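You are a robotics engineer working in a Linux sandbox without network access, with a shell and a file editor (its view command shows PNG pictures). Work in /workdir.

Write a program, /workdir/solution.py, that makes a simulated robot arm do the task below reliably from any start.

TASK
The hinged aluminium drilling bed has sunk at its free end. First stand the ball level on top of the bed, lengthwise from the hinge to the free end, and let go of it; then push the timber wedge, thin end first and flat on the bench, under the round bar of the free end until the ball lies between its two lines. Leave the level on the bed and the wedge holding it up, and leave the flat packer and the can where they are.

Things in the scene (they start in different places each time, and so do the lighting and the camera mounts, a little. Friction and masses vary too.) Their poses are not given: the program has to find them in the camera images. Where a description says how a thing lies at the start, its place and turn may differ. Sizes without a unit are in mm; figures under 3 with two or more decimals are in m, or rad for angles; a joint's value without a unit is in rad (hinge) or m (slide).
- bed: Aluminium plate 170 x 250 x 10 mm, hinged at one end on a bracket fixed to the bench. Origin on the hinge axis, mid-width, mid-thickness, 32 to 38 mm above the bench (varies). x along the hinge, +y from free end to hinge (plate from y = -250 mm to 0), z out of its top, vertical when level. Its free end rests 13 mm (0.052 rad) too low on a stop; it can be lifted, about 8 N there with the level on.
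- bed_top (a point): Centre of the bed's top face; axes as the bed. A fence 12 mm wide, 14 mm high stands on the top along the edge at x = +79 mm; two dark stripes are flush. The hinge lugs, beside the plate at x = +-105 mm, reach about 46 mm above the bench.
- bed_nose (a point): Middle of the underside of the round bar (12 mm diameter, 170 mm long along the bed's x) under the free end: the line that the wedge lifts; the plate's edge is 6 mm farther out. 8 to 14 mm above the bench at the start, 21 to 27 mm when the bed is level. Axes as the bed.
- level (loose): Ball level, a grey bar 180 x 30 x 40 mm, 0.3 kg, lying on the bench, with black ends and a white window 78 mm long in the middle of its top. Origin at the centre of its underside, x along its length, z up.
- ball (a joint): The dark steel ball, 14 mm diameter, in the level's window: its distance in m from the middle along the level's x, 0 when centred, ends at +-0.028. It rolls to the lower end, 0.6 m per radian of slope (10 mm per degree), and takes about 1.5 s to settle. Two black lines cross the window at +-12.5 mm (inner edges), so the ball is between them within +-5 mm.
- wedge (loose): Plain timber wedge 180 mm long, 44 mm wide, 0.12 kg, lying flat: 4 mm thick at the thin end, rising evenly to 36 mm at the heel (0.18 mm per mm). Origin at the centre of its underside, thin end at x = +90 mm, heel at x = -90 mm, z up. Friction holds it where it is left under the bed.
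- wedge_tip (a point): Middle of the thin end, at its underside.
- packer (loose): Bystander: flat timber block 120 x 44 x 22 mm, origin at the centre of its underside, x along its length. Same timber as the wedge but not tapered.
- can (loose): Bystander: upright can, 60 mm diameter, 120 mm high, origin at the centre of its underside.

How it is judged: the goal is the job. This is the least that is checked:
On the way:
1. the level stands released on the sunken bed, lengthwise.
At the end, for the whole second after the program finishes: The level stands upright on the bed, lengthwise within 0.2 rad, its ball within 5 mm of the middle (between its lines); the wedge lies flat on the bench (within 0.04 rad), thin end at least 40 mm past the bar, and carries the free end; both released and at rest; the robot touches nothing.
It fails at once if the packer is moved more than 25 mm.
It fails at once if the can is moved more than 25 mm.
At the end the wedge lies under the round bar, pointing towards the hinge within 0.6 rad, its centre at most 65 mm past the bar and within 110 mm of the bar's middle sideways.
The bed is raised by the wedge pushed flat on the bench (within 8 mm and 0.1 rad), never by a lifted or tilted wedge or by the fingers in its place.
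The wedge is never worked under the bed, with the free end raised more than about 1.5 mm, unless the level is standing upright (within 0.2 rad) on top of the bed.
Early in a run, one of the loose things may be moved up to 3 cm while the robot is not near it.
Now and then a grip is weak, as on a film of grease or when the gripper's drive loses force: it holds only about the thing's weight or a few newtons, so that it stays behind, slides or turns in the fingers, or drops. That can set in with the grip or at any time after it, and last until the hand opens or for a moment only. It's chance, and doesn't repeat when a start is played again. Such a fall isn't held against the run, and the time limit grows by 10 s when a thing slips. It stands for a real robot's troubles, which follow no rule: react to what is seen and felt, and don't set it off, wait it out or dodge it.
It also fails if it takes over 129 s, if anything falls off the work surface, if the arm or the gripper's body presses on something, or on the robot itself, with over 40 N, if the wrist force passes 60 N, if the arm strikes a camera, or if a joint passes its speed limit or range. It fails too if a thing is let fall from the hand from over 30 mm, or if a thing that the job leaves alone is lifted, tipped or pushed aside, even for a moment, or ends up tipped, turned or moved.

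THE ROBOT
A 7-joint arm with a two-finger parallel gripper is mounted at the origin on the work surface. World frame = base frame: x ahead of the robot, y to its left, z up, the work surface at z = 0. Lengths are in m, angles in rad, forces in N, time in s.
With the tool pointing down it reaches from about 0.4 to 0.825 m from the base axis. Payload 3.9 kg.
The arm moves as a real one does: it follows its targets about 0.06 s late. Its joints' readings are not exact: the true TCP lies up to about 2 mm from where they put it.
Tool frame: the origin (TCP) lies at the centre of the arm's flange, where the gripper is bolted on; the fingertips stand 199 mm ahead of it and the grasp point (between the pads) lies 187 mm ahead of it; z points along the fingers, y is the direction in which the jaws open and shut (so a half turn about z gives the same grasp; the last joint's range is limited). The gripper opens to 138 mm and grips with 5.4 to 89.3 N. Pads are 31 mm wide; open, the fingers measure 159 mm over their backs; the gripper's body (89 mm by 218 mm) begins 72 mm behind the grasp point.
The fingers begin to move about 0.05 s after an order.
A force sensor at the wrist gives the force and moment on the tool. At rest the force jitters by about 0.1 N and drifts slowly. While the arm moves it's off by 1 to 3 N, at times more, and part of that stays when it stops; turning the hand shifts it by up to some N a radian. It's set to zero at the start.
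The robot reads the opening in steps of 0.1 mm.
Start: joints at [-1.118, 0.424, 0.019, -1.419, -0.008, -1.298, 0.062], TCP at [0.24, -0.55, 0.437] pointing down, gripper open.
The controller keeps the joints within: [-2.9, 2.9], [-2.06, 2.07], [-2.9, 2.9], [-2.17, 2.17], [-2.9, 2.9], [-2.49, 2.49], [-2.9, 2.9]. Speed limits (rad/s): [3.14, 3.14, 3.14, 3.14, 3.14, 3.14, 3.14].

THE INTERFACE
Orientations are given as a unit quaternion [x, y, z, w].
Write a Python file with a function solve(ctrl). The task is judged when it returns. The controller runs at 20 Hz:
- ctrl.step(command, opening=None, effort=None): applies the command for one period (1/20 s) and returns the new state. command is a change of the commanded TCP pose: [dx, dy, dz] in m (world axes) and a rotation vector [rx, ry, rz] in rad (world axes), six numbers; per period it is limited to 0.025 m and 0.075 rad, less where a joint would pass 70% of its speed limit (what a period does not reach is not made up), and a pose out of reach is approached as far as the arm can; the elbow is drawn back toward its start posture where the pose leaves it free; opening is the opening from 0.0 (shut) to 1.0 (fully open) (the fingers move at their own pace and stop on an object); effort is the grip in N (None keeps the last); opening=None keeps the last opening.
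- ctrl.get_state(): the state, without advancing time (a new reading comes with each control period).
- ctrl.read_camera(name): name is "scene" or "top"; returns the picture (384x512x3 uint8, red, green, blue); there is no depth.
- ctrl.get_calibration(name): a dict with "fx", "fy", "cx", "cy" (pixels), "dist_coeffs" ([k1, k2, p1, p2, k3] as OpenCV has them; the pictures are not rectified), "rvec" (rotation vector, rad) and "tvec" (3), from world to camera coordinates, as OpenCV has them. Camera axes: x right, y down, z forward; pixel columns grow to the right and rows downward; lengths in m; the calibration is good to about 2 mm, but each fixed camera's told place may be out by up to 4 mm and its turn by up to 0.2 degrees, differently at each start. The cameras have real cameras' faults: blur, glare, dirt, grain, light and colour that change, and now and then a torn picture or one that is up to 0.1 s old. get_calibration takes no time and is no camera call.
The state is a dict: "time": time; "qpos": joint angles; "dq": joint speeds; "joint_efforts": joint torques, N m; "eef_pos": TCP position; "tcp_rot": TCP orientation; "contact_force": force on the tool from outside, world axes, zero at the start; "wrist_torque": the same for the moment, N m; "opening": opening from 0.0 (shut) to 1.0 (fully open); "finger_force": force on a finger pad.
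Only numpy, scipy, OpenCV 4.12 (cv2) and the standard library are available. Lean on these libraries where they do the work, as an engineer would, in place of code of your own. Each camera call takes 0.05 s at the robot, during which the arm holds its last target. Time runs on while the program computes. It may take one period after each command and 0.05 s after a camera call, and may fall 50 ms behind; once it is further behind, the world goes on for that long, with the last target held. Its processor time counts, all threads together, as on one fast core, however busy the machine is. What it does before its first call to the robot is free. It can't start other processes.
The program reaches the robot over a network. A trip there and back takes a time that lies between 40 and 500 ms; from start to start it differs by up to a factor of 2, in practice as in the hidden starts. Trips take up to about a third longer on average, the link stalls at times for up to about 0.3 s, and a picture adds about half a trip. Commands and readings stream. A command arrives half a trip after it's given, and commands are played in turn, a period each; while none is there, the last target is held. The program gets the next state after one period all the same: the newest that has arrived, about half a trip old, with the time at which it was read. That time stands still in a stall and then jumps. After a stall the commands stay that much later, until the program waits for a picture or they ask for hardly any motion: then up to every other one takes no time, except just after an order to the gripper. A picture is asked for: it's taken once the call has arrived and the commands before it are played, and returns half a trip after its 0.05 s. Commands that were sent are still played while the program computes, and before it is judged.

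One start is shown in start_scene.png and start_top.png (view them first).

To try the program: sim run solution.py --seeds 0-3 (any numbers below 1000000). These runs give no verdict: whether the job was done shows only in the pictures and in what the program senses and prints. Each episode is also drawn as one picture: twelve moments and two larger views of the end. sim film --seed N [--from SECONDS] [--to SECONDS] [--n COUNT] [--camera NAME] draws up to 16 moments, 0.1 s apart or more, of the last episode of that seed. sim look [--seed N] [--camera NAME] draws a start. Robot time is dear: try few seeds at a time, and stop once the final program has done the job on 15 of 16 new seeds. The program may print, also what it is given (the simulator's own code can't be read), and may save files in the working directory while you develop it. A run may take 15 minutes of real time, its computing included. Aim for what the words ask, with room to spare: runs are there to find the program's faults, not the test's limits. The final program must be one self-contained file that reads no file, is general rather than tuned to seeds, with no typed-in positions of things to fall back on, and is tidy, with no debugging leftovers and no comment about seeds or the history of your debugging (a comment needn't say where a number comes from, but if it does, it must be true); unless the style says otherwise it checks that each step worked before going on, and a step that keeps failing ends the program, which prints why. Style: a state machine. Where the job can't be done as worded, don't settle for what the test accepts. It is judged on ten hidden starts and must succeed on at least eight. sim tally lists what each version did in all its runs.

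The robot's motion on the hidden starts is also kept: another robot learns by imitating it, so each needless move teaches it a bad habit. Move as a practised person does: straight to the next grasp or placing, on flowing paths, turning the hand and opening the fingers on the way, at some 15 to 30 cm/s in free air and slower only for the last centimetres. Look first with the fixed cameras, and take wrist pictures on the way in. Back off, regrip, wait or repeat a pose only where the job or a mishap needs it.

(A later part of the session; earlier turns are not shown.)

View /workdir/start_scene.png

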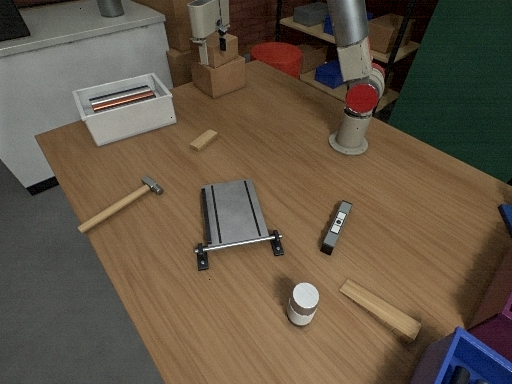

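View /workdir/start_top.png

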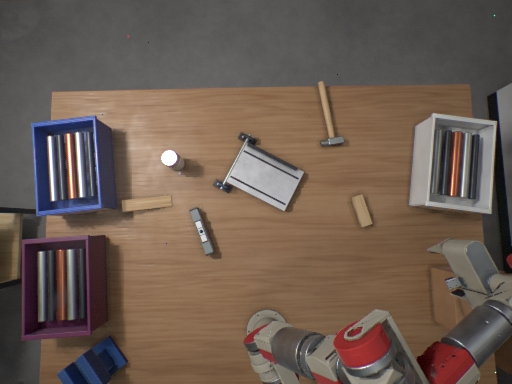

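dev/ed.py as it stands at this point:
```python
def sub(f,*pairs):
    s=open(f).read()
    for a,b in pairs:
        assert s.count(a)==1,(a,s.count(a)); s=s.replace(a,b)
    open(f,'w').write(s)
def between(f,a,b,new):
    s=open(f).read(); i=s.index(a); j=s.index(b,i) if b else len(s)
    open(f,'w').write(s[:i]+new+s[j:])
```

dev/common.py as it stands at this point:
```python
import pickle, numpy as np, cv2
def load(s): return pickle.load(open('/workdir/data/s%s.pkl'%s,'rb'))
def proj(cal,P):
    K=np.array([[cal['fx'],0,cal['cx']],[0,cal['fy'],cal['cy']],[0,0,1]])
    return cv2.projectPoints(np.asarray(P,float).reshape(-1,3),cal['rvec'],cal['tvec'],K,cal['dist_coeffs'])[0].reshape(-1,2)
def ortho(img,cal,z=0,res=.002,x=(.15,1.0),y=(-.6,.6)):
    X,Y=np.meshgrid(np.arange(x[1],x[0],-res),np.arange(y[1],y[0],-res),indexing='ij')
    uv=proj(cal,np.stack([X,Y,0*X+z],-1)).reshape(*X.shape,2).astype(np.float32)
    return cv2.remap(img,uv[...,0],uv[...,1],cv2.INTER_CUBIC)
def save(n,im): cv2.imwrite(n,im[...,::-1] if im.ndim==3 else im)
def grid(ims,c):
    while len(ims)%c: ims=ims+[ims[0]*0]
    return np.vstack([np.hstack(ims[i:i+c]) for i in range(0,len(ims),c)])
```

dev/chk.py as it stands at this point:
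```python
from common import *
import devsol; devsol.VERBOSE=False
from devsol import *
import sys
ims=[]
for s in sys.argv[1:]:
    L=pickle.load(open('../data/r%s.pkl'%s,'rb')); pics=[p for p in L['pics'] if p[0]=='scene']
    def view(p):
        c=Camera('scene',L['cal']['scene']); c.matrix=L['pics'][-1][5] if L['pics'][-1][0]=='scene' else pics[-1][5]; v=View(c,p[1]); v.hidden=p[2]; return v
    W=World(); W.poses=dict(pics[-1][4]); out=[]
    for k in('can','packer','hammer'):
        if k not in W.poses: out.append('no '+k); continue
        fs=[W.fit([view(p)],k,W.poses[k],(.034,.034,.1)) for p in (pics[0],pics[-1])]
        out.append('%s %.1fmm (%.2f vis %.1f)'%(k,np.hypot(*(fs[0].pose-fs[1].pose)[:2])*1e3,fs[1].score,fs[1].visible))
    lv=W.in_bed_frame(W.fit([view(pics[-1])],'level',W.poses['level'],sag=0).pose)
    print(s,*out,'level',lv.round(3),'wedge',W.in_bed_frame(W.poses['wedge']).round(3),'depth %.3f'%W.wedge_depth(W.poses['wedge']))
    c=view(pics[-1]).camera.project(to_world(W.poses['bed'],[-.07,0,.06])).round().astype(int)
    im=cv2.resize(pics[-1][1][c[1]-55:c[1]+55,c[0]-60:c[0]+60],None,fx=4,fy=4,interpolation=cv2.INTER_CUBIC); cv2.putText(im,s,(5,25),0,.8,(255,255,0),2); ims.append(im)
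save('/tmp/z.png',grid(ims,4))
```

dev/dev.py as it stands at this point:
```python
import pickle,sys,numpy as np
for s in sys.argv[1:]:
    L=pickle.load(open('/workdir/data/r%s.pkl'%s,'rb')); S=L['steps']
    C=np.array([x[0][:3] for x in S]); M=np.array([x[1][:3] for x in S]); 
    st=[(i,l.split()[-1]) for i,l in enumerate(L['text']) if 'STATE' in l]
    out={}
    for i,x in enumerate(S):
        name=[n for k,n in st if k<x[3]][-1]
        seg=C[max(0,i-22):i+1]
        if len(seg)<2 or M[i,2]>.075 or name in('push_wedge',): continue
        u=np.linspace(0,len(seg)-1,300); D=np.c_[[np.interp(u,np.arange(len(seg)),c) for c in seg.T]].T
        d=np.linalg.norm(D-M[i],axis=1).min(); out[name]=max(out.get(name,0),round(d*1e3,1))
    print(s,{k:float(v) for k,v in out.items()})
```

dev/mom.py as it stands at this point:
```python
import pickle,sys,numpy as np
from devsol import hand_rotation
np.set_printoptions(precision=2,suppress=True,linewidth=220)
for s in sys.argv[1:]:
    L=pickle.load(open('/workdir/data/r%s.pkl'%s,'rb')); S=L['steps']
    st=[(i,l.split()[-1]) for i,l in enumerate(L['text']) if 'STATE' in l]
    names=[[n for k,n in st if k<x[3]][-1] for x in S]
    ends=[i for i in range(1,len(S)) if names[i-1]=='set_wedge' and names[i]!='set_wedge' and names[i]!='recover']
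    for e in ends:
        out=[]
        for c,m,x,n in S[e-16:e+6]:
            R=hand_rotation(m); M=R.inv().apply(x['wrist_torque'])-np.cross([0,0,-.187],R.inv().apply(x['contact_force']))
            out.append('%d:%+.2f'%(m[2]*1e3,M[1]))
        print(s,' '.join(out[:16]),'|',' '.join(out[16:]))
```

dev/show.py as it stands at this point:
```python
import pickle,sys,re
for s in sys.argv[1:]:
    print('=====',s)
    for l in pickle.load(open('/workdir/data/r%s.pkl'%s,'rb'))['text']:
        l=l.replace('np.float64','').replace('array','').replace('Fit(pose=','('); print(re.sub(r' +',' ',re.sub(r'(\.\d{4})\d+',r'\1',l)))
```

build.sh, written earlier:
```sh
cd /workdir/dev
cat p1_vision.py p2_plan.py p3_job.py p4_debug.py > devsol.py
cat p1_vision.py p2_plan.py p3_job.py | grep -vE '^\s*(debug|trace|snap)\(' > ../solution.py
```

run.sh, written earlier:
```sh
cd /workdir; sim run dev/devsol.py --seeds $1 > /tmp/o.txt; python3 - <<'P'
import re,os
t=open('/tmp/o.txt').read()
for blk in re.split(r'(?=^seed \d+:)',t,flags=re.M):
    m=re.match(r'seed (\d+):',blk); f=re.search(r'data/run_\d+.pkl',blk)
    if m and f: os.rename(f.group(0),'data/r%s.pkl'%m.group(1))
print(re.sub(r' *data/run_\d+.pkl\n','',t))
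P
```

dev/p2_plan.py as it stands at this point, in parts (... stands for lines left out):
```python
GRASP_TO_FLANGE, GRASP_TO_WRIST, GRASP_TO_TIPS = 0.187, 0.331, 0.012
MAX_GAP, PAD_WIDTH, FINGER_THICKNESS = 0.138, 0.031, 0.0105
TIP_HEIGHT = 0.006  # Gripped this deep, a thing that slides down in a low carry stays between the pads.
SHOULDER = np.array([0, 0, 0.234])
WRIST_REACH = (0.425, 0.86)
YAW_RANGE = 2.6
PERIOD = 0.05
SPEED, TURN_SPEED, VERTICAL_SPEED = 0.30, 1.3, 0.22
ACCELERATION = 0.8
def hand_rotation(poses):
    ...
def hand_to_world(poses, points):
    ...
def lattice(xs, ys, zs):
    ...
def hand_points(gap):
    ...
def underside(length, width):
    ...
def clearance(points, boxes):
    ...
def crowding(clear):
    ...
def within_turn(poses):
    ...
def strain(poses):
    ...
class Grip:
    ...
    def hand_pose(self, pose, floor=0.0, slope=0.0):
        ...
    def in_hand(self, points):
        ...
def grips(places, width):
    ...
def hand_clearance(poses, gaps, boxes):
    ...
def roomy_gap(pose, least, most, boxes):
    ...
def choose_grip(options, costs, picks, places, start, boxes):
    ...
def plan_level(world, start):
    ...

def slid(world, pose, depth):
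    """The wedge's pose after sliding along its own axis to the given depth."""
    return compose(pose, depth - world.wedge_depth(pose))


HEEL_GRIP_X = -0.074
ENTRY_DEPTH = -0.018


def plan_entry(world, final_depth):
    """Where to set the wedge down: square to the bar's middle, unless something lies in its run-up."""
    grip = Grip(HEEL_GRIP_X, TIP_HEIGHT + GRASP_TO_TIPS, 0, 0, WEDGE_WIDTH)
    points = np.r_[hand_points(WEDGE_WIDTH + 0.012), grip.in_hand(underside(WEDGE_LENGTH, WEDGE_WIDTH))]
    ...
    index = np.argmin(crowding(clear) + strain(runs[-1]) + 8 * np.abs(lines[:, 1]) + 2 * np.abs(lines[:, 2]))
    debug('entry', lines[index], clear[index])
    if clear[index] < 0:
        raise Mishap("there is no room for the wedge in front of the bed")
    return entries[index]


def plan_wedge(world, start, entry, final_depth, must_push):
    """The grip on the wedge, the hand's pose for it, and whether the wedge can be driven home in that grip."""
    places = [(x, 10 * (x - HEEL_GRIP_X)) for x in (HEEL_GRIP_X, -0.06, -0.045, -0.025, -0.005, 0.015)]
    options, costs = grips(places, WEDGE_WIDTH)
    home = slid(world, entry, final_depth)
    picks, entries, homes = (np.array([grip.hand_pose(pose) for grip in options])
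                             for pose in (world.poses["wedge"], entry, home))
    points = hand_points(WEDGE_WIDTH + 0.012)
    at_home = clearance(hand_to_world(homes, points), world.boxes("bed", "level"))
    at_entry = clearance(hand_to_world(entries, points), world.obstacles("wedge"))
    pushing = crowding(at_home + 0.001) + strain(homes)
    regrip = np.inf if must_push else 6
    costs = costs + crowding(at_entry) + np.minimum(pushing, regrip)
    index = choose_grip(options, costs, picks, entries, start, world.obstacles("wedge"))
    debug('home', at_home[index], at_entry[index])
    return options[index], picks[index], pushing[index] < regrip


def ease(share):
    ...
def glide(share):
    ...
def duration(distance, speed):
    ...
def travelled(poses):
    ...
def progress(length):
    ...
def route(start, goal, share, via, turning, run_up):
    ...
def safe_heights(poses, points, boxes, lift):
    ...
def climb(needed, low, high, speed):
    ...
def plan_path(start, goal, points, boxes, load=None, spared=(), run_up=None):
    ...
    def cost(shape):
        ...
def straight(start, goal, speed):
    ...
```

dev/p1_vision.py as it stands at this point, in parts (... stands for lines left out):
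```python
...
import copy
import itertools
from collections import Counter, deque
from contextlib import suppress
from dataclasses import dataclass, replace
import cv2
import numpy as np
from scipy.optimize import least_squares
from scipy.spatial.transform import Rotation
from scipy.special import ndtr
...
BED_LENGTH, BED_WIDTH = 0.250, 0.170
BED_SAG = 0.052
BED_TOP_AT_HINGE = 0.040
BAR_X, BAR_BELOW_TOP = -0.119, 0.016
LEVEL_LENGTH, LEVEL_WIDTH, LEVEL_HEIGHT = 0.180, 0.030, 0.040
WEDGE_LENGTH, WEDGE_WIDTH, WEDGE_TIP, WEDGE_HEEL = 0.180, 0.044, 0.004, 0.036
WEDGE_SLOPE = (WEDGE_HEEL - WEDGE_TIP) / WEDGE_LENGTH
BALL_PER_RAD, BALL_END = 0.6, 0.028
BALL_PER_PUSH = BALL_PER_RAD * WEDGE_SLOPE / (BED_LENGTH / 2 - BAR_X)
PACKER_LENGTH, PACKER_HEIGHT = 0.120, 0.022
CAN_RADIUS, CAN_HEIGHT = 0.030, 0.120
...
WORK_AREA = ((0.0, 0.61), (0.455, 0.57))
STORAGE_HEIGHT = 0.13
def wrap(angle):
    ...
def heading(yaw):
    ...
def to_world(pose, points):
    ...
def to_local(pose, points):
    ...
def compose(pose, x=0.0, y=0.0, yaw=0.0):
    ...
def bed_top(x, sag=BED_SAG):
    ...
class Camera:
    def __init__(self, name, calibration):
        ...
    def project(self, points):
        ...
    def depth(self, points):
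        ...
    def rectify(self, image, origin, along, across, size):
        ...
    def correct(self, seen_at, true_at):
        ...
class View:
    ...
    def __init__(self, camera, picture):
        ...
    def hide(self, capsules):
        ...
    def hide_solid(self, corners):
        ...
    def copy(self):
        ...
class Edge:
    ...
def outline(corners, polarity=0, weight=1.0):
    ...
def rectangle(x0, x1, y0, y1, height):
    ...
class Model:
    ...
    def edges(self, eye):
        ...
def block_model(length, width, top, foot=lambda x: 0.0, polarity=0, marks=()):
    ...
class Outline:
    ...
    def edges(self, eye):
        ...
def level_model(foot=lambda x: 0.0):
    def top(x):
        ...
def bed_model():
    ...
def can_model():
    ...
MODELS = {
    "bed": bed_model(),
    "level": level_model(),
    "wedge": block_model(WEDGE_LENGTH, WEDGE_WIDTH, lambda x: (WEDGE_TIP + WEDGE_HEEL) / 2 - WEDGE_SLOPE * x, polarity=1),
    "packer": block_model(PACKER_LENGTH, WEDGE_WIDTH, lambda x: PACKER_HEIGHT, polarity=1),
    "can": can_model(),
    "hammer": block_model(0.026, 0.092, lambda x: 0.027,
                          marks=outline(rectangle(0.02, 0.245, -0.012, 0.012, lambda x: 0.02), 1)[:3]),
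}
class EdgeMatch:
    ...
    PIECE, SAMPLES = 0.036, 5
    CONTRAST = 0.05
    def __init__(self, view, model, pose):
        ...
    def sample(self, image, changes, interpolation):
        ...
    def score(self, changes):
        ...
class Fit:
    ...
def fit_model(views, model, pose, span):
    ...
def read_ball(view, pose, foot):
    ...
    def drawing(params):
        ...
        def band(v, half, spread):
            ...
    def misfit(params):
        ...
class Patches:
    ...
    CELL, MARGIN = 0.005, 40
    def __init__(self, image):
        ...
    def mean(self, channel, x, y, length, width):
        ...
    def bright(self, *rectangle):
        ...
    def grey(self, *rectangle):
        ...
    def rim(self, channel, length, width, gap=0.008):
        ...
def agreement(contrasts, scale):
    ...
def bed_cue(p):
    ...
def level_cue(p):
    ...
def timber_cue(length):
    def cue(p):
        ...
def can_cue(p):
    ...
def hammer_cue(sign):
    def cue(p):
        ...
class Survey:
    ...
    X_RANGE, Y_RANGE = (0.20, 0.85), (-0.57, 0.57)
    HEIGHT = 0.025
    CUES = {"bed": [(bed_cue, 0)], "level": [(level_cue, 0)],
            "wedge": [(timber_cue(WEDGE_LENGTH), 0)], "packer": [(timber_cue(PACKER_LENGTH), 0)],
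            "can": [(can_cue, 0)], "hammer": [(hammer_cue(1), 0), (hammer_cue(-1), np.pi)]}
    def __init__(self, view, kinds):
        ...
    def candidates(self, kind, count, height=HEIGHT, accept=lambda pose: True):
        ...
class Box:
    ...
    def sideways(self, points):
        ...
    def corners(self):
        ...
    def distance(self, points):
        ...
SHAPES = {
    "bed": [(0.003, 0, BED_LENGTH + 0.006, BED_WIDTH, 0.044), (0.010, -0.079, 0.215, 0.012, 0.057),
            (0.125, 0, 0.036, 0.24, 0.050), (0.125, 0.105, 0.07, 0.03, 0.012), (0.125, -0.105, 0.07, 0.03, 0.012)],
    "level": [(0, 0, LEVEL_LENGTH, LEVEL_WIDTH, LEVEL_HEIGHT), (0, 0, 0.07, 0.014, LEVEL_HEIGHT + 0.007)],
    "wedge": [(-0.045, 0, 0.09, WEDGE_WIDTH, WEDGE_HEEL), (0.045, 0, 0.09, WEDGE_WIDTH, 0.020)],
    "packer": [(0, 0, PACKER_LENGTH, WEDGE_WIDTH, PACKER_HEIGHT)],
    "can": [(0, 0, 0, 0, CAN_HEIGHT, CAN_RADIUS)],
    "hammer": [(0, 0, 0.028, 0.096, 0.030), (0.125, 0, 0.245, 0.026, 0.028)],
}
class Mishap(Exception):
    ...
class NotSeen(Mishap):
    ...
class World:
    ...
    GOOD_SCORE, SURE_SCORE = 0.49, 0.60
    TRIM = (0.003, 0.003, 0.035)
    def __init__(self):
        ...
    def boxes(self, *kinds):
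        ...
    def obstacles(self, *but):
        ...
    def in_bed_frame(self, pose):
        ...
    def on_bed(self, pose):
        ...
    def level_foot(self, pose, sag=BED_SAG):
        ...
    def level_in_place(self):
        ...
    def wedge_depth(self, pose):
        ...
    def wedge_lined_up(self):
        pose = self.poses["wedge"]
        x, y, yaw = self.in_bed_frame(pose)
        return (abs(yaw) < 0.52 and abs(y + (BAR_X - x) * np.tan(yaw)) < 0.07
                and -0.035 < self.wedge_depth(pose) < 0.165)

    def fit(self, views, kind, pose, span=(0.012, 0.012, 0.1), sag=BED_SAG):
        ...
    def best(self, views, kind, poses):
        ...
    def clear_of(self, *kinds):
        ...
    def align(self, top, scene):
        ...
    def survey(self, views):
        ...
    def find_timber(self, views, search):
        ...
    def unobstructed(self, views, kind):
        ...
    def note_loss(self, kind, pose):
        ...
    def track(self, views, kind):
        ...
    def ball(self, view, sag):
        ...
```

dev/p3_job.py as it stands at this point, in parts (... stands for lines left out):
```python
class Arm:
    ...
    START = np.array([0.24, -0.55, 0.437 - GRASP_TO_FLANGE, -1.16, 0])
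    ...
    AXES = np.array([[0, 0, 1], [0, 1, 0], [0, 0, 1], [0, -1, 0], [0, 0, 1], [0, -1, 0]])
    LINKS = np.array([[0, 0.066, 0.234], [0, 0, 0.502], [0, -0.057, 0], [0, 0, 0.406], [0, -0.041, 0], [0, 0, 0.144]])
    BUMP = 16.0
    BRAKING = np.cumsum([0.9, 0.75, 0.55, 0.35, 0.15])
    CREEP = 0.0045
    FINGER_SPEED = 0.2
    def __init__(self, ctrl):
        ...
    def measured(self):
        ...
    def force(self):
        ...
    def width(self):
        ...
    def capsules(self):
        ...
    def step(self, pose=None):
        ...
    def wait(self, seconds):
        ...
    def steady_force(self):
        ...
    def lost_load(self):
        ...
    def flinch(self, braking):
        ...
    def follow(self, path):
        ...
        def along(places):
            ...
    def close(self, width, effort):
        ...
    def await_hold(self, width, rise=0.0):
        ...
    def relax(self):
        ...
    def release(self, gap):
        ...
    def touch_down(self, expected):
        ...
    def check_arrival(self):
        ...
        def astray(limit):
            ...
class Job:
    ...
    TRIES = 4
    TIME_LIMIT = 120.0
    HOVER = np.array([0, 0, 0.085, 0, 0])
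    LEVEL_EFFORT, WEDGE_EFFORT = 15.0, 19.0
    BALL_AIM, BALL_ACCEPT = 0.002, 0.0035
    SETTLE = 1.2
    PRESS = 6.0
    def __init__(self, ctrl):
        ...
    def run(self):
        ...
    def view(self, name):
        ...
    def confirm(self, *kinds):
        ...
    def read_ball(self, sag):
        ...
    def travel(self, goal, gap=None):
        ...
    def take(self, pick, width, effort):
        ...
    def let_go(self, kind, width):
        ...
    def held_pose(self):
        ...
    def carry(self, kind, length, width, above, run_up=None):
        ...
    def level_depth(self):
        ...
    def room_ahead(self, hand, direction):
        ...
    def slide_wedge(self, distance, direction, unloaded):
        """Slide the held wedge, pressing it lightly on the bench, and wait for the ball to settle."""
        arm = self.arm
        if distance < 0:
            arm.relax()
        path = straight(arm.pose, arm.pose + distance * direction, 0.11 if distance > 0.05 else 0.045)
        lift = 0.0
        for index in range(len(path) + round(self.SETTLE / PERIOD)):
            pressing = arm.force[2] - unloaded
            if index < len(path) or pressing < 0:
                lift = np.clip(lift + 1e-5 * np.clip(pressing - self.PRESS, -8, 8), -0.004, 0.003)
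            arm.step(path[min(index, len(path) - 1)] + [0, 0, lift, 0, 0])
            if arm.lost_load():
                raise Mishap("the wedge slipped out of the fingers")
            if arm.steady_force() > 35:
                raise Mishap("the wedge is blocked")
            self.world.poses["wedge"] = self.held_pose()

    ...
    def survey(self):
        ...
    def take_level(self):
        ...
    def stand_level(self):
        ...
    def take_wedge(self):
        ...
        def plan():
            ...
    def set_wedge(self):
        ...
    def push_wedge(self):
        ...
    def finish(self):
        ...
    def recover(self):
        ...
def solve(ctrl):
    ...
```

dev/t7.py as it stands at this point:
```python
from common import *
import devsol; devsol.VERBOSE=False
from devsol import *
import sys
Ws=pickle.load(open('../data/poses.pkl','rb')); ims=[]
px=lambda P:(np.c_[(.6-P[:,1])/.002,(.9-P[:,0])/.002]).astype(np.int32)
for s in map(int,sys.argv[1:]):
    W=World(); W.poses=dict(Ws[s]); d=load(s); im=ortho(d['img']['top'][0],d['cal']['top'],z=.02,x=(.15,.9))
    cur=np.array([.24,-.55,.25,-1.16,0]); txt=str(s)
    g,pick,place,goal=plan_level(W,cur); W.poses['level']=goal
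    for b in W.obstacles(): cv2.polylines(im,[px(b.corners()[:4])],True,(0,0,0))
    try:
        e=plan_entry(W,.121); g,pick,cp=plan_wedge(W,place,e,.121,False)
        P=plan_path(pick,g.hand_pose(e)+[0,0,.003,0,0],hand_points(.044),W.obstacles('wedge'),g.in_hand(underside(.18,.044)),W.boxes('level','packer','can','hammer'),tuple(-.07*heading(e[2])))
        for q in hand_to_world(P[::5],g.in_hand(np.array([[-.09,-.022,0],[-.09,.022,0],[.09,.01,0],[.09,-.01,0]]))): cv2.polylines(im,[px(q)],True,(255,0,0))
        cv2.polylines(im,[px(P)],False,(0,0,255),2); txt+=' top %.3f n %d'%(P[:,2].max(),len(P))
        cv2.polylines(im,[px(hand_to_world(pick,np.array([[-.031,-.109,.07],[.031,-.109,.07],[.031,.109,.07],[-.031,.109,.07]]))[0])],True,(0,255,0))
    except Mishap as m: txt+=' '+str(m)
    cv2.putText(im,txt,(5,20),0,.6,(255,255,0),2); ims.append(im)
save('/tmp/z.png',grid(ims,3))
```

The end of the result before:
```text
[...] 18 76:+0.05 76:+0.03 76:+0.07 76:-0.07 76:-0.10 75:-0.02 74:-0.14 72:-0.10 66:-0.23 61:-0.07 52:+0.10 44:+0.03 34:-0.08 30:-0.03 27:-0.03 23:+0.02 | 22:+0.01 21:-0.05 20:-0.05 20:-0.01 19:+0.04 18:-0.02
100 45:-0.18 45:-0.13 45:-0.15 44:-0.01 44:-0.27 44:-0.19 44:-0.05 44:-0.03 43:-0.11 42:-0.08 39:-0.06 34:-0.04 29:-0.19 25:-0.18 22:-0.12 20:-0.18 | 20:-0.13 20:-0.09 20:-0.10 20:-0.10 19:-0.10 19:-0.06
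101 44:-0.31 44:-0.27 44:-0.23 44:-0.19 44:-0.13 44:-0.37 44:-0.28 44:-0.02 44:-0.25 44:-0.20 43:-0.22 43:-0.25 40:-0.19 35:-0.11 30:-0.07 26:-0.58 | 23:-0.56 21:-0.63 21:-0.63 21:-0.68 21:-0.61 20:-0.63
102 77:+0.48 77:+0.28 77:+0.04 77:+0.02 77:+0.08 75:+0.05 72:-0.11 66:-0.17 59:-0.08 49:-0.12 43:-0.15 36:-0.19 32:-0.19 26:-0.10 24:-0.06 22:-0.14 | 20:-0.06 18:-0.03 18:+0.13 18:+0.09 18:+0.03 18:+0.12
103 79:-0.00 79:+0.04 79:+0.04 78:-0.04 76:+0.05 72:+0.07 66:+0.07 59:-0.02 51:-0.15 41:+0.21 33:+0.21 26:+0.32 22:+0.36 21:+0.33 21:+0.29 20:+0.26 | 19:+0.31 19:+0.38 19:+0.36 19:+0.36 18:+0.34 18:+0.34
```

```bash
cd /workdir/dev && python3 - <<'P'
from ed import *
between('p2_plan.py','ENTRY_DEPTH = -0.018','def plan_wedge','''# The thin end is set down well short of the bed, or it may land on the plate: once the wedge has been
# turned round, an error of the cameras counts twice. Each entry is (depth, cost).
ENTRY_DEPTHS = ((-0.038, 0.0), (-0.032, 0.6), (-0.026, 3.0))


def plan_entry(world, final_depth):
    """Where to set the wedge down: square to the bar's middle, unless something lies in its run-up."""
    grip = Grip(HEEL_GRIP_X, TIP_HEIGHT + GRASP_TO_TIPS, 0, 0, WEDGE_WIDTH)
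    points = np.r_[hand_points(WEDGE_WIDTH + 0.012), grip.in_hand(underside(WEDGE_LENGTH, WEDGE_WIDTH))]
    boxes = world.obstacles("wedge", "bed", "level")
    lines = lattice((BAR_X,), np.arange(-6, 7) * 0.01, np.arange(-5, 6) * 0.09)
    at_bar = np.array([slid(world, compose(world.poses["bed"], *line), 0) for line in lines])
    hands = np.array([grip.hand_pose(pose) for pose in at_bar])
    forward = np.c_[heading(at_bar[:, 2]), np.zeros((len(lines), 3))]

    def clear_at(depth):
        return clearance(hand_to_world(hands + forward * depth, points), boxes)
    on_the_way = np.min([clear_at(depth) for depth in np.linspace(0, final_depth, 4)], 0)
    depths, costs = np.array(ENTRY_DEPTHS).T
    clear = np.minimum([clear_at(depth) for depth in depths], on_the_way)
    costs = costs[:, None] + strain(hands + forward * final_depth) + 8 * np.abs(lines[:, 1]) + 2 * np.abs(lines[:, 2])
    row, line = np.unravel_index(np.argmin(costs + crowding(clear)), clear.shape)
    debug('entry', lines[line], depths[row], clear[row, line])
    if clear[row, line] < 0:
        raise Mishap("there is no room for the wedge in front of the bed")
    return compose(at_bar[line], depths[row])


''')
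sub('p1_vision.py',("-0.035 < self.wedge_depth(pose)","-0.06 < self.wedge_depth(pose)"))
sub('p3_job.py',("0.11 if distance > 0.05","0.13 if distance > 0.05"))
P
sh build.sh; cat t6.py; python3 t6.py 2>&1 | tail -80
```

```text
from common import *
from devsol import *
Ws=pickle.load(open('../data/poses.pkl','rb'))
for s in Ws:
    W=World(); W.poses=dict(Ws[s]); print('---',s)
    cur=np.array([.24,-.55,.25,-1.16,0]); t=time.process_time()
    try:
        g,pick,place,goal=plan_level(W,cur); t1=time.process_time()-t
        plan_path(pick,place+[0,0,.005,0,0],hand_points(.03),W.obstacles('level'),g.in_hand(underside(.18,.03)),W.boxes('wedge','packer','can','hammer'))
        t2=time.process_time()-t
        W.poses['level']=goal
        e=plan_entry(W,.121); g,pick,cp=plan_wedge(W,place,e,.121,False);t3=time.process_time()-t
        plan_path(pick,g.hand_pose(e)+[0,0,.003,0,0],hand_points(.044),W.obstacles('wedge'),g.in_hand(underside(.18,.044)),W.boxes('level','packer','can','hammer'))
        print('canpush',cp,np.array([t1,t2,t3,time.process_time()-t]).round(2))
    except Mishap as m: print('MISHAP',m)
home 0.0215 0.0359
path (0.4, None, None) top 0.0750 n 75 3 3
canpush True [0.08 0.12 0.22 0.25]
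--- 22
grip Grip(x=np.float64(0.0), z=np.float64(0.018000000000000002), flip=3.141592653589793, pitch=np.float64(0.0), gap=0.07) clear 0.0660 [0.] [0.]
path (None, None, None) top 0.0805 n 44 3 4
entry [-0.119  0.03   0.18 ] -0.0320 -0.0069
MISHAP there is no room for the wedge in front of the bed
--- 23
grip Grip(x=np.float64(0.0), z=np.float64(0.018000000000000002), flip=3.141592653589793, pitch=np.float64(0.0), gap=0.07) clear 0.0411 [0.] [0.]
path (None, None, None) top 0.0798 n 36 3 3
entry [-0.119  0.     0.   ] -0.0380 0.1088
grip Grip(x=-0.074, z=np.float64(0.018000000000000002), flip=3.141592653589793, pitch=np.float64(0.0), gap=0.08399999999999999) clear 0.0297 [0.] [0.]
home 0.0154 0.1090
path (None, None, None) top 0.0430 n 53 4 2
canpush True [0.09 0.09 0.19 0.23]
--- 24
grip Grip(x=np.float64(0.0), z=np.float64(0.018000000000000002), flip=3.141592653589793, pitch=np.float64(0.0), gap=0.07) clear 0.0594 [0.] [0.]
path (None, None, None) top 0.0799 n 46 3 3
entry [-0.119  0.     0.   ] -0.0380 0.0554
grip Grip(x=-0.074, z=np.float64(0.018000000000000002), flip=3.141592653589793, pitch=np.float64(0.0), gap=0.08399999999999999) clear 0.0124 [0.] [0.]
home 0.0154 0.0587
path (None, None, None) top 0.0430 n 37 4 2
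canpush True [0.09 0.12 0.22 0.26]
--- 25
grip Grip(x=np.float64(0.0), z=np.float64(0.018000000000000002), flip=3.141592653589793, pitch=np.float64(0.0), gap=0.07) clear 0.0401 [0.] [0.]
path (None, None, None) top 0.0830 n 44 3 3
entry [-0.119  0.06  -0.36 ] -0.0380 0.0196
grip Grip(x=-0.074, z=np.float64(0.020181543988573296), flip=3.141592653589793, pitch=np.float64(-0.15), gap=0.08399999999999999) clear 0.0167 [0.] [0.]
home 0.0197 0.0452
path (0.45, None, None) top 0.1202 n 102 3 2
canpush True [0.09 0.12 0.23 0.27]
--- 26
grip Grip(x=np.float64(0.0), z=np.float64(0.018000000000000002), flip=0, pitch=np.float64(0.0), gap=0.07) clear 0.0440 [0.] [0.]
path (None, None, None) top 0.0796 n 40 4 4
entry [-0.119  0.01   0.   ] -0.0380 0.0153
grip Grip(x=-0.074, z=np.float64(0.022044601072758036), flip=0, pitch=np.float64(0.3), gap=0.08399999999999999) clear 0.0148 [0.] [0.]
home 0.0163 0.0249
path (0.54, None, None) top 0.1150 n 68 4 4
canpush True [0.09 0.1  0.2  0.24]
--- 27
grip Grip(x=np.float64(0.0), z=np.float64(0.018000000000000002), flip=0, pitch=np.float64(0.0), gap=0.07) clear 0.0931 [0.] [0.]
path (None, None, None) top 0.0810 n 48 3 4
entry [-0.119  0.     0.   ] -0.0380 0.0563
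grip Grip(x=-0.074, z=np.float64(0.018000000000000002), flip=3.141592653589793, pitch=np.float64(0.0), gap=0.08399999999999999) clear 0.0728 [0.] [0.]
home 0.0154 0.0969
path (None, None, None) top 0.0430 n 63 4 1
canpush True [0.09 0.12 0.23 0.23]
--- 28
grip Grip(x=np.float64(0.0), z=np.float64(0.018000000000000002), flip=0, pitch=np.float64(0.0), gap=0.07) clear 0.0599 [0.] [0.]
path (None, None, None) top 0.0807 n 42 3 4
entry [-0.119  0.     0.   ] -0.0380 0.0812
grip Grip(x=-0.074, z=np.float64(0.022044601072758036), flip=0, pitch=np.float64(0.3), gap=0.08399999999999999) clear 0.0130 [0.] [0.]
home 0.0163 0.0910
path (0.45, None, None) top 0.1150 n 78 5 3
canpush True [0.09 0.13 0.23 0.27]
--- 29
grip Grip(x=np.float64(0.0), z=np.float64(0.018000000000000002), flip=0, pitch=np.float64(0.0), gap=0.07) clear 0.0604 [0.] [0.]
path (None, None, None) top 0.0800 n 41 4 4
entry [-0.119  0.     0.   ] -0.0380 0.0580
grip Grip(x=-0.074, z=np.float64(0.018000000000000002), flip=3.141592653589793, pitch=np.float64(0.0), gap=0.08399999999999999) clear 0.0266 [0.] [0.]
home 0.0154 0.0817
path (None, None, None) top 0.0430 n 48 4 1
canpush True [0.09 0.12 0.23 0.23]
--- 30
grip Grip(x=np.float64(0.0), z=np.float64(0.018000000000000002), flip=0, pitch=np.float64(0.0), gap=0.07) clear 0.0678 [0.] [0.]
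path (None, None, None) top 0.0806 n 50 6 3
entry [-0.119  0.     0.   ] -0.0380 0.0580
grip Grip(x=-0.074, z=np.float64(0.018000000000000002), flip=3.141592653589793, pitch=np.float64(0.0), gap=0.08399999999999999) clear 0.0632 [0.] [0.]
home 0.0154 0.0785
path (0.45, None, None) top 0.0750 n 84 3 4
canpush True [0.09 0.13 0.23 0.27]
--- 31
grip Grip(x=np.float64(0.0), z=np.float64(0.018000000000000002), flip=0, pitch=np.float64(0.0), gap=0.07) clear 0.0656 [0.] [0.]
path (None, None, None) top 0.0807 n 45 4 4
entry [-0.119 -0.02   0.   ] -0.0380 0.0165
grip Grip(x=-0.074, z=np.float64(0.018000000000000002), flip=3.141592653589793, pitch=np.float64(0.0), gap=0.08399999999999999) clear 0.0467 [0.] [0.]
home 0.0153 0.0202
path (0.4, None, None) top 0.0750 n 90 3 4
canpush True [0.09 0.12 0.22 0.26]
```

```bash
cd /workdir/dev && python3 t6.py 2>&1 | grep -E '^---|entry|MISHAP|canpush' | tr '\n' ' ' | sed 's/--- /\n/g' | sed 's/\[0\.[01][0-9 .]*\]//' ; cat t7.py; python3 - <<'P'
from common import *
import pickle
from devsol import *
Ws=pickle.load(open('../data/poses.pkl','rb'))
im=np.full((900,1500,3),255,np.uint8)
for j,s in enumerate((22,25,26)):
    W=World(); W.poses=dict(Ws[s])
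    for b in W.obstacles():
        p=b.corners()[:4,:2]; q=np.c_[(0.85-p[:,0])*800+j*500,(p[:,1]+.65)*800].round().astype(np.int32)
        cv2.polylines(im,[q],True,(0,0,0),1)
save('/tmp/z.png',im)
P
```

View /tmp/z.png

```text

0 entry [-0.119 -0.01   0.36 ] -0.0380 0.0182 canpush True  
1 entry [-0.119  0.05   0.   ] -0.0380 0.0192 canpush True  
2 entry [-0.119  0.02   0.   ] -0.0380 0.0237 canpush True  
3 entry [-0.119  0.     0.   ] -0.0380 0.0936 canpush False  
4 entry [-0.119  0.     0.   ] -0.0380 0.0604 canpush True  
5 entry [-0.119  0.     0.   ] -0.0380 0.1152 canpush True  
6 entry [-0.119  0.     0.   ] -0.0380 0.0659 canpush False  
7 entry [-0.119  0.     0.   ] -0.0380 0.0433 canpush True  
8 entry [-0.119  0.     0.   ] -0.0380 0.0580 canpush True  
9 entry [-0.119  0.     0.   ] -0.0380 0.0349 canpush True  
10 entry [-0.119  0.     0.   ] -0.0380 0.0602 canpush True  
11 entry [-0.119  0.     0.   ] -0.0380 0.0750 canpush False  
12 entry [-0.119  0.     0.   ] -0.0380 0.1035 canpush True  
13 entry [-0.119  0.     0.   ] -0.0380 0.0652 canpush True  
14 entry [-0.119 -0.06   0.   ] -0.0380 0.0230 canpush True  
15 entry [-0.119  0.     0.   ] -0.0380 0.0566 canpush False  
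16 entry [-0.119  0.     0.   ] -0.0380 0.0181 canpush True  
17 entry [-0.119  0.     0.   ] -0.0380 0.0214 canpush True  
18 entry [-0.119  0.     0.   ] -0.0380 0.1187 canpush True  
19 entry [-0.119  0.     0.   ] -0.0380 0.0612 canpush True  
20 entry [-0.119  0.     0.   ] -0.0380 0.0169 canpush False  
21 entry [-0.119  0.     0.   ] -0.0380 0.0333 canpush True  
22 entry [-0.119  0.03   0.18 ] -0.0320 -0.0069 MISHAP there is no room for the wedge in front of the bed 
23 entry [-0.119  0.     0.   ] -0.0380 0.1088 canpush True  
24 entry [-0.119  0.     0.   ] -0.0380 0.0554 canpush True  
25 entry [-0.119  0.06  -0.36 ] -0.0380 0.0196 canpush True  
26 entry [-0.119  0.01   0.   ] -0.0380 0.0153 canpush True  
27 entry [-0.119  0.     0.   ] -0.0380 0.0563 canpush True  
28 entry [-0.119  0.     0.   ] -0.0380 0.0812 canpush True  
29 entry [-0.119  0.     0.   ] -0.0380 0.0580 canpush True  
30 entry [-0.119  0.     0.   ] -0.0380 0.0580 canpush True  
31 entry [-0.119 -0.02   0.   ] -0.0380 0.0165 canpush True  from common import *
import devsol; devsol.VERBOSE=False
from devsol import *
import sys
Ws=pickle.load(open('../data/poses.pkl','rb')); ims=[]
px=lambda P:(np.c_[(.6-P[:,1])/.002,(.9-P[:,0])/.002]).astype(np.int32)
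for s in map(int,sys.argv[1:]):
    W=World(); W.poses=dict(Ws[s]); d=load(s); im=ortho(d['img']['top'][0],d['cal']['top'],z=.02,x=(.15,.9))
    cur=np.array([.24,-.55,.25,-1.16,0]); txt=str(s)
    g,pick,place,goal=plan_level(W,cur); W.poses['level']=goal
    for b in W.obstacles(): cv2.polylines(im,[px(b.corners()[:4])],True,(0,0,0))
    try:
        e=plan_entry(W,.121); g,pick,cp=plan_wedge(W,place,e,.121,False)
        P=plan_path(pick,g.hand_pose(e)+[0,0,.003,0,0],hand_points(.044),W.obstacles('wedge'),g.in_hand(underside(.18,.044)),W.boxes('level','packer','can','hammer'),tuple(-.07*heading(e[2])))
        for q in hand_to_world(P[::5],g.in_hand(np.array([[-.09,-.022,0],[-.09,.022,0],[.09,.01,0],[.09,-.01,0]]))): cv2.polylines(im,[px(q)],True,(255,0,0))
        cv2.polylines(im,[px(P)],False,(0,0,255),2); txt+=' top %.3f n %d'%(P[:,2].max(),len(P))
        cv2.polylines(im,[px(hand_to_world(pick,np.array([[-.031,-.109,.07],[.031,-.109,.07],[.031,.109,.07],[-.031,.109,.07]]))[0])],True,(0,255,0))
    except Mishap as m: txt+=' '+str(m)
    cv2.putText(im,txt,(5,20),0,.6,(255,255,0),2); ims.append(im)
save('/tmp/z.png',grid(ims,3))
```

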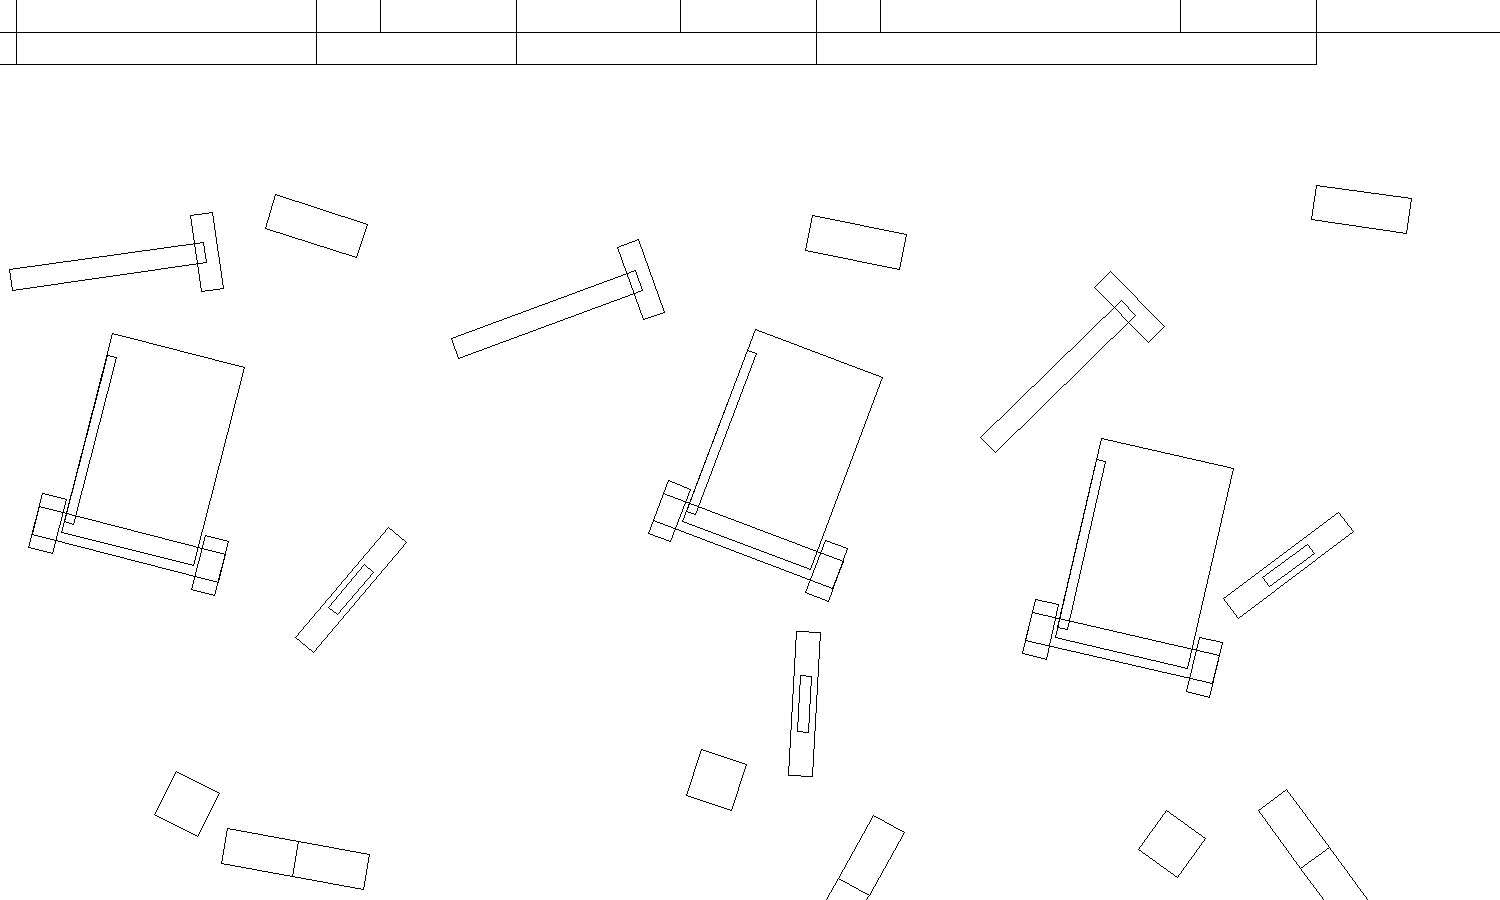

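```bash
cd /workdir/dev && sh run.sh 103,25,26,104 && python3 chk.py 103 25 26 104; python3 dev.py 103 25 26 104; python3 mom.py 103 25 26 104; python3 show.py 103 25 26 104 | grep -E '====|touch|pushed|STATE'
```

View /tmp/z.png

```text
seed 103: ran (28.55 s, 0.84 s of it while the program computed)
  peaks (forces smoothed over 0.04 s; joint_speed as a share of its limit): {'wrist_N': 12.52, 'joint_speed': 0.42}
  printed:
    Done: the ball is -0.3 mm from the middle.
seed 25: ran (33.13 s, 0.9 s of it while the program computed)
  peaks (forces smoothed over 0.04 s; joint_speed as a share of its limit): {'wrist_N': 10.48, 'joint_speed': 0.39}
  printed:
    Done: the ball is -0.0 mm from the middle.
seed 26: ran (38.95 s, 1.26 s of it while the program computed)
  peaks (forces smoothed over 0.04 s; joint_speed as a share of its limit): {'wrist_N': 17.98, 'joint_speed': 0.5}
  printed:
    stand_level: the load slipped out of the fingers; trying again.
    Done: the ball is -0.2 mm from the middle.
seed 104: ran (34.9 s, 1.01 s of it while the program computed)
  peaks (forces smoothed over 0.04 s; joint_speed as a share of its limit): {'wrist_N': 16.96, 'joint_speed': 0.39}
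  printed:
    Done: the ball is -0.4 mm from the middle.
seed 25 drawn, picture: /workdir/pics/film_69_25.png
seed 26 drawn, picture: /workdir/pics/film_69_26.png
seed 103 drawn, picture: /workdir/pics/film_69_103.png
seed 104 drawn, picture: /workdir/pics/film_69_104.png
4 run

103 can 0.0mm (0.66 vis 1.0) packer 0.0mm (0.68 vis 1.0) hammer 2.2mm (0.68 vis 1.0) level [ 0.005 -0.001  0.019] wedge [-0.122 -0.001 -0.014] depth 0.087
25 can 0.4mm (0.69 vis 1.0) packer 0.0mm (0.71 vis 1.0) hammer 0.0mm (0.62 vis 1.0) level [0.004 0.003 0.019] wedge [-0.11   0.061 -0.363] depth 0.108
26 can 0.0mm (0.65 vis 1.0) packer 17.8mm (0.50 vis 0.0) hammer 0.6mm (0.72 vis 1.0) level [0.005 0.004 0.012] wedge [-0.117  0.01  -0.009] depth 0.093
104 can 0.0mm (0.63 vis 1.0) packer 5.1mm (0.70 vis 0.2) hammer 0.0mm (0.72 vis 1.0) level [ 0.011  0.002 -3.134] wedge [-0.112 -0.    -0.016] depth 0.097
103 {'take_level': 3.0, 'stand_level': 11.9, 'take_wedge': 6.3, 'set_wedge': 6.1, 'finish': 15.3}
25 {'take_level': 4.2, 'stand_level': 7.6, 'take_wedge': 5.9, 'set_wedge': 7.5, 'finish': 6.5}
26 {'take_level': 2.1, 'stand_level': 10.7, 'take_wedge': 7.8, 'set_wedge': 5.4, 'finish': 13.2}
104 {'take_level': 6.4, 'stand_level': 7.3, 'take_wedge': 8.0, 'set_wedge': 7.8, 'finish': 15.1}
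103 46:+0.03 46:-0.07 46:-0.03 46:+0.07 46:+0.03 46:+0.02 46:-0.10 46:+0.05 46:+0.01 46:+0.00 46:-0.09 45:-0.04 40:-0.14 36:-0.20 29:-0.05 26:+0.04 | 22:+0.05 20:-0.01 20:+0.04 18:+0.02 18:+0.07 18:+0.14
25 120:+0.58 116:+0.34 112:+0.18 106:+0.24 98:+0.38 90:+0.43 78:+0.35 65:+0.22 55:+0.23 46:+0.30 39:+0.25 33:+0.23 29:+0.31 27:+0.26 26:+0.27 25:+0.25 | 25:+0.25 24:+0.23 24:+0.23 23:+0.28 23:+0.25 22:+0.26
26 115:-0.09 115:-0.22 116:-0.34 116:-0.24 116:-0.05 116:-0.17 114:-0.17 112:-0.37 103:-0.25 94:-0.13 84:-0.16 74:-0.09 66:-0.13 55:-0.02 46:-0.15 44:-0.05 | 38:-0.07 27:-0.40 25:-0.52 24:-0.52 24:-0.53 23:-0.48
104 80:+0.07 78:+0.16 72:+0.14 62:+0.10 54:-0.15 48:+0.11 44:+0.13 34:-0.03 27:-0.05 23:+0.05 22:+0.07 20:+0.01 19:+0.04 18:+0.05 18:+0.05 18:+0.10 | 18:+0.11 18:+0.08 18:+0.06 18:+0.07 18:+0.11 18:+0.11
===== 103
0.00 STATE survey
0.61 STATE take_level
5.97 STATE stand_level
10.56 touch -1.1650 -2.8932 0.0906 -4.2857
10.76 STATE take_wedge
15.78 STATE set_wedge
19.43 STATE push_wedge
23.24 pushed 0.1389 ball -0.0035 slip -0.0183 [-1.1315 -6.2315 4.1055] -2.1784 [ -3.6412 -21.3757 -1.0172 -10.483 -21.4658]
25.14 pushed 0.0075 ball -0.0003 slip -0.0183 [-1.069 -6.1746 4.2775] -2.1784 [ -3.6455 -21.4979 -1.0598 -13.8385 -21.4674]
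25.14 STATE finish
===== 25
0.00 STATE survey
0.70 STATE take_level
6.39 STATE stand_level
10.92 touch -1.5221 -2.0892 0.2471 -4.4805
11.10 STATE take_wedge
17.27 STATE set_wedge
23.73 STATE push_wedge
27.34 pushed 0.1369 ball -0.0073 slip 0.0055 [-3.7422 -4.0886 1.6185] -3.0194 [-8.9365 -2.7944 0.2705 -6.6791 -8.7166]
29.63 pushed 0.0155 ball -0.0000 slip 0.0041 [-3.6427 -4.6307 7.5163] -3.0194 [ -8.6547 -3.201 0.4646 -2.5724 -13.4221]
29.63 STATE finish
===== 26
0.00 STATE survey
1.11 STATE take_level
7.83 STATE stand_level
9.72 STATE recover
11.38 STATE take_level
14.52 STATE stand_level
19.30 touch -2.0535 -2.5475 0.2058 -4.2959
19.48 STATE take_wedge
24.29 STATE set_wedge
28.65 STATE push_wedge
32.64 pushed 0.1339 ball -0.0071 slip -0.0078 [-3.5968 -6.8148 12.079 ] -1.9967 [ -4.5916 -17.8848 0.1401 -7.7308 25.8003]
35.15 pushed 0.0152 ball 0.0002 slip -0.0088 [-2.6727 -7.5765 10.783 ] -1.9967 [ -5.2125 -18.0824 -0.8864 -8.9398 26.0515]
35.15 STATE finish
===== 104
0.00 STATE survey
0.97 STATE take_level
6.53 STATE stand_level
11.41 touch -0.9659 -2.9179 -0.5051 -4.3085
11.62 STATE take_wedge
15.99 STATE set_wedge
21.38 STATE take_wedge
24.77 STATE push_wedge
28.62 pushed 0.1401 ball -0.0079 slip -0.0082 [-4.0648 -7.3041 8.9913] -1.6133 [-10.417 -18.5527 -1.6145 -15.1981 -22.7111]
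31.18 pushed 0.0168 ball -0.0006 slip -0.0084 [-3.5322 -7.2711 9.0974] -1.6133 [-10.3621 -18.7001 -2.3419 -15.7188 -22.6319]
31.18 STATE finish
```

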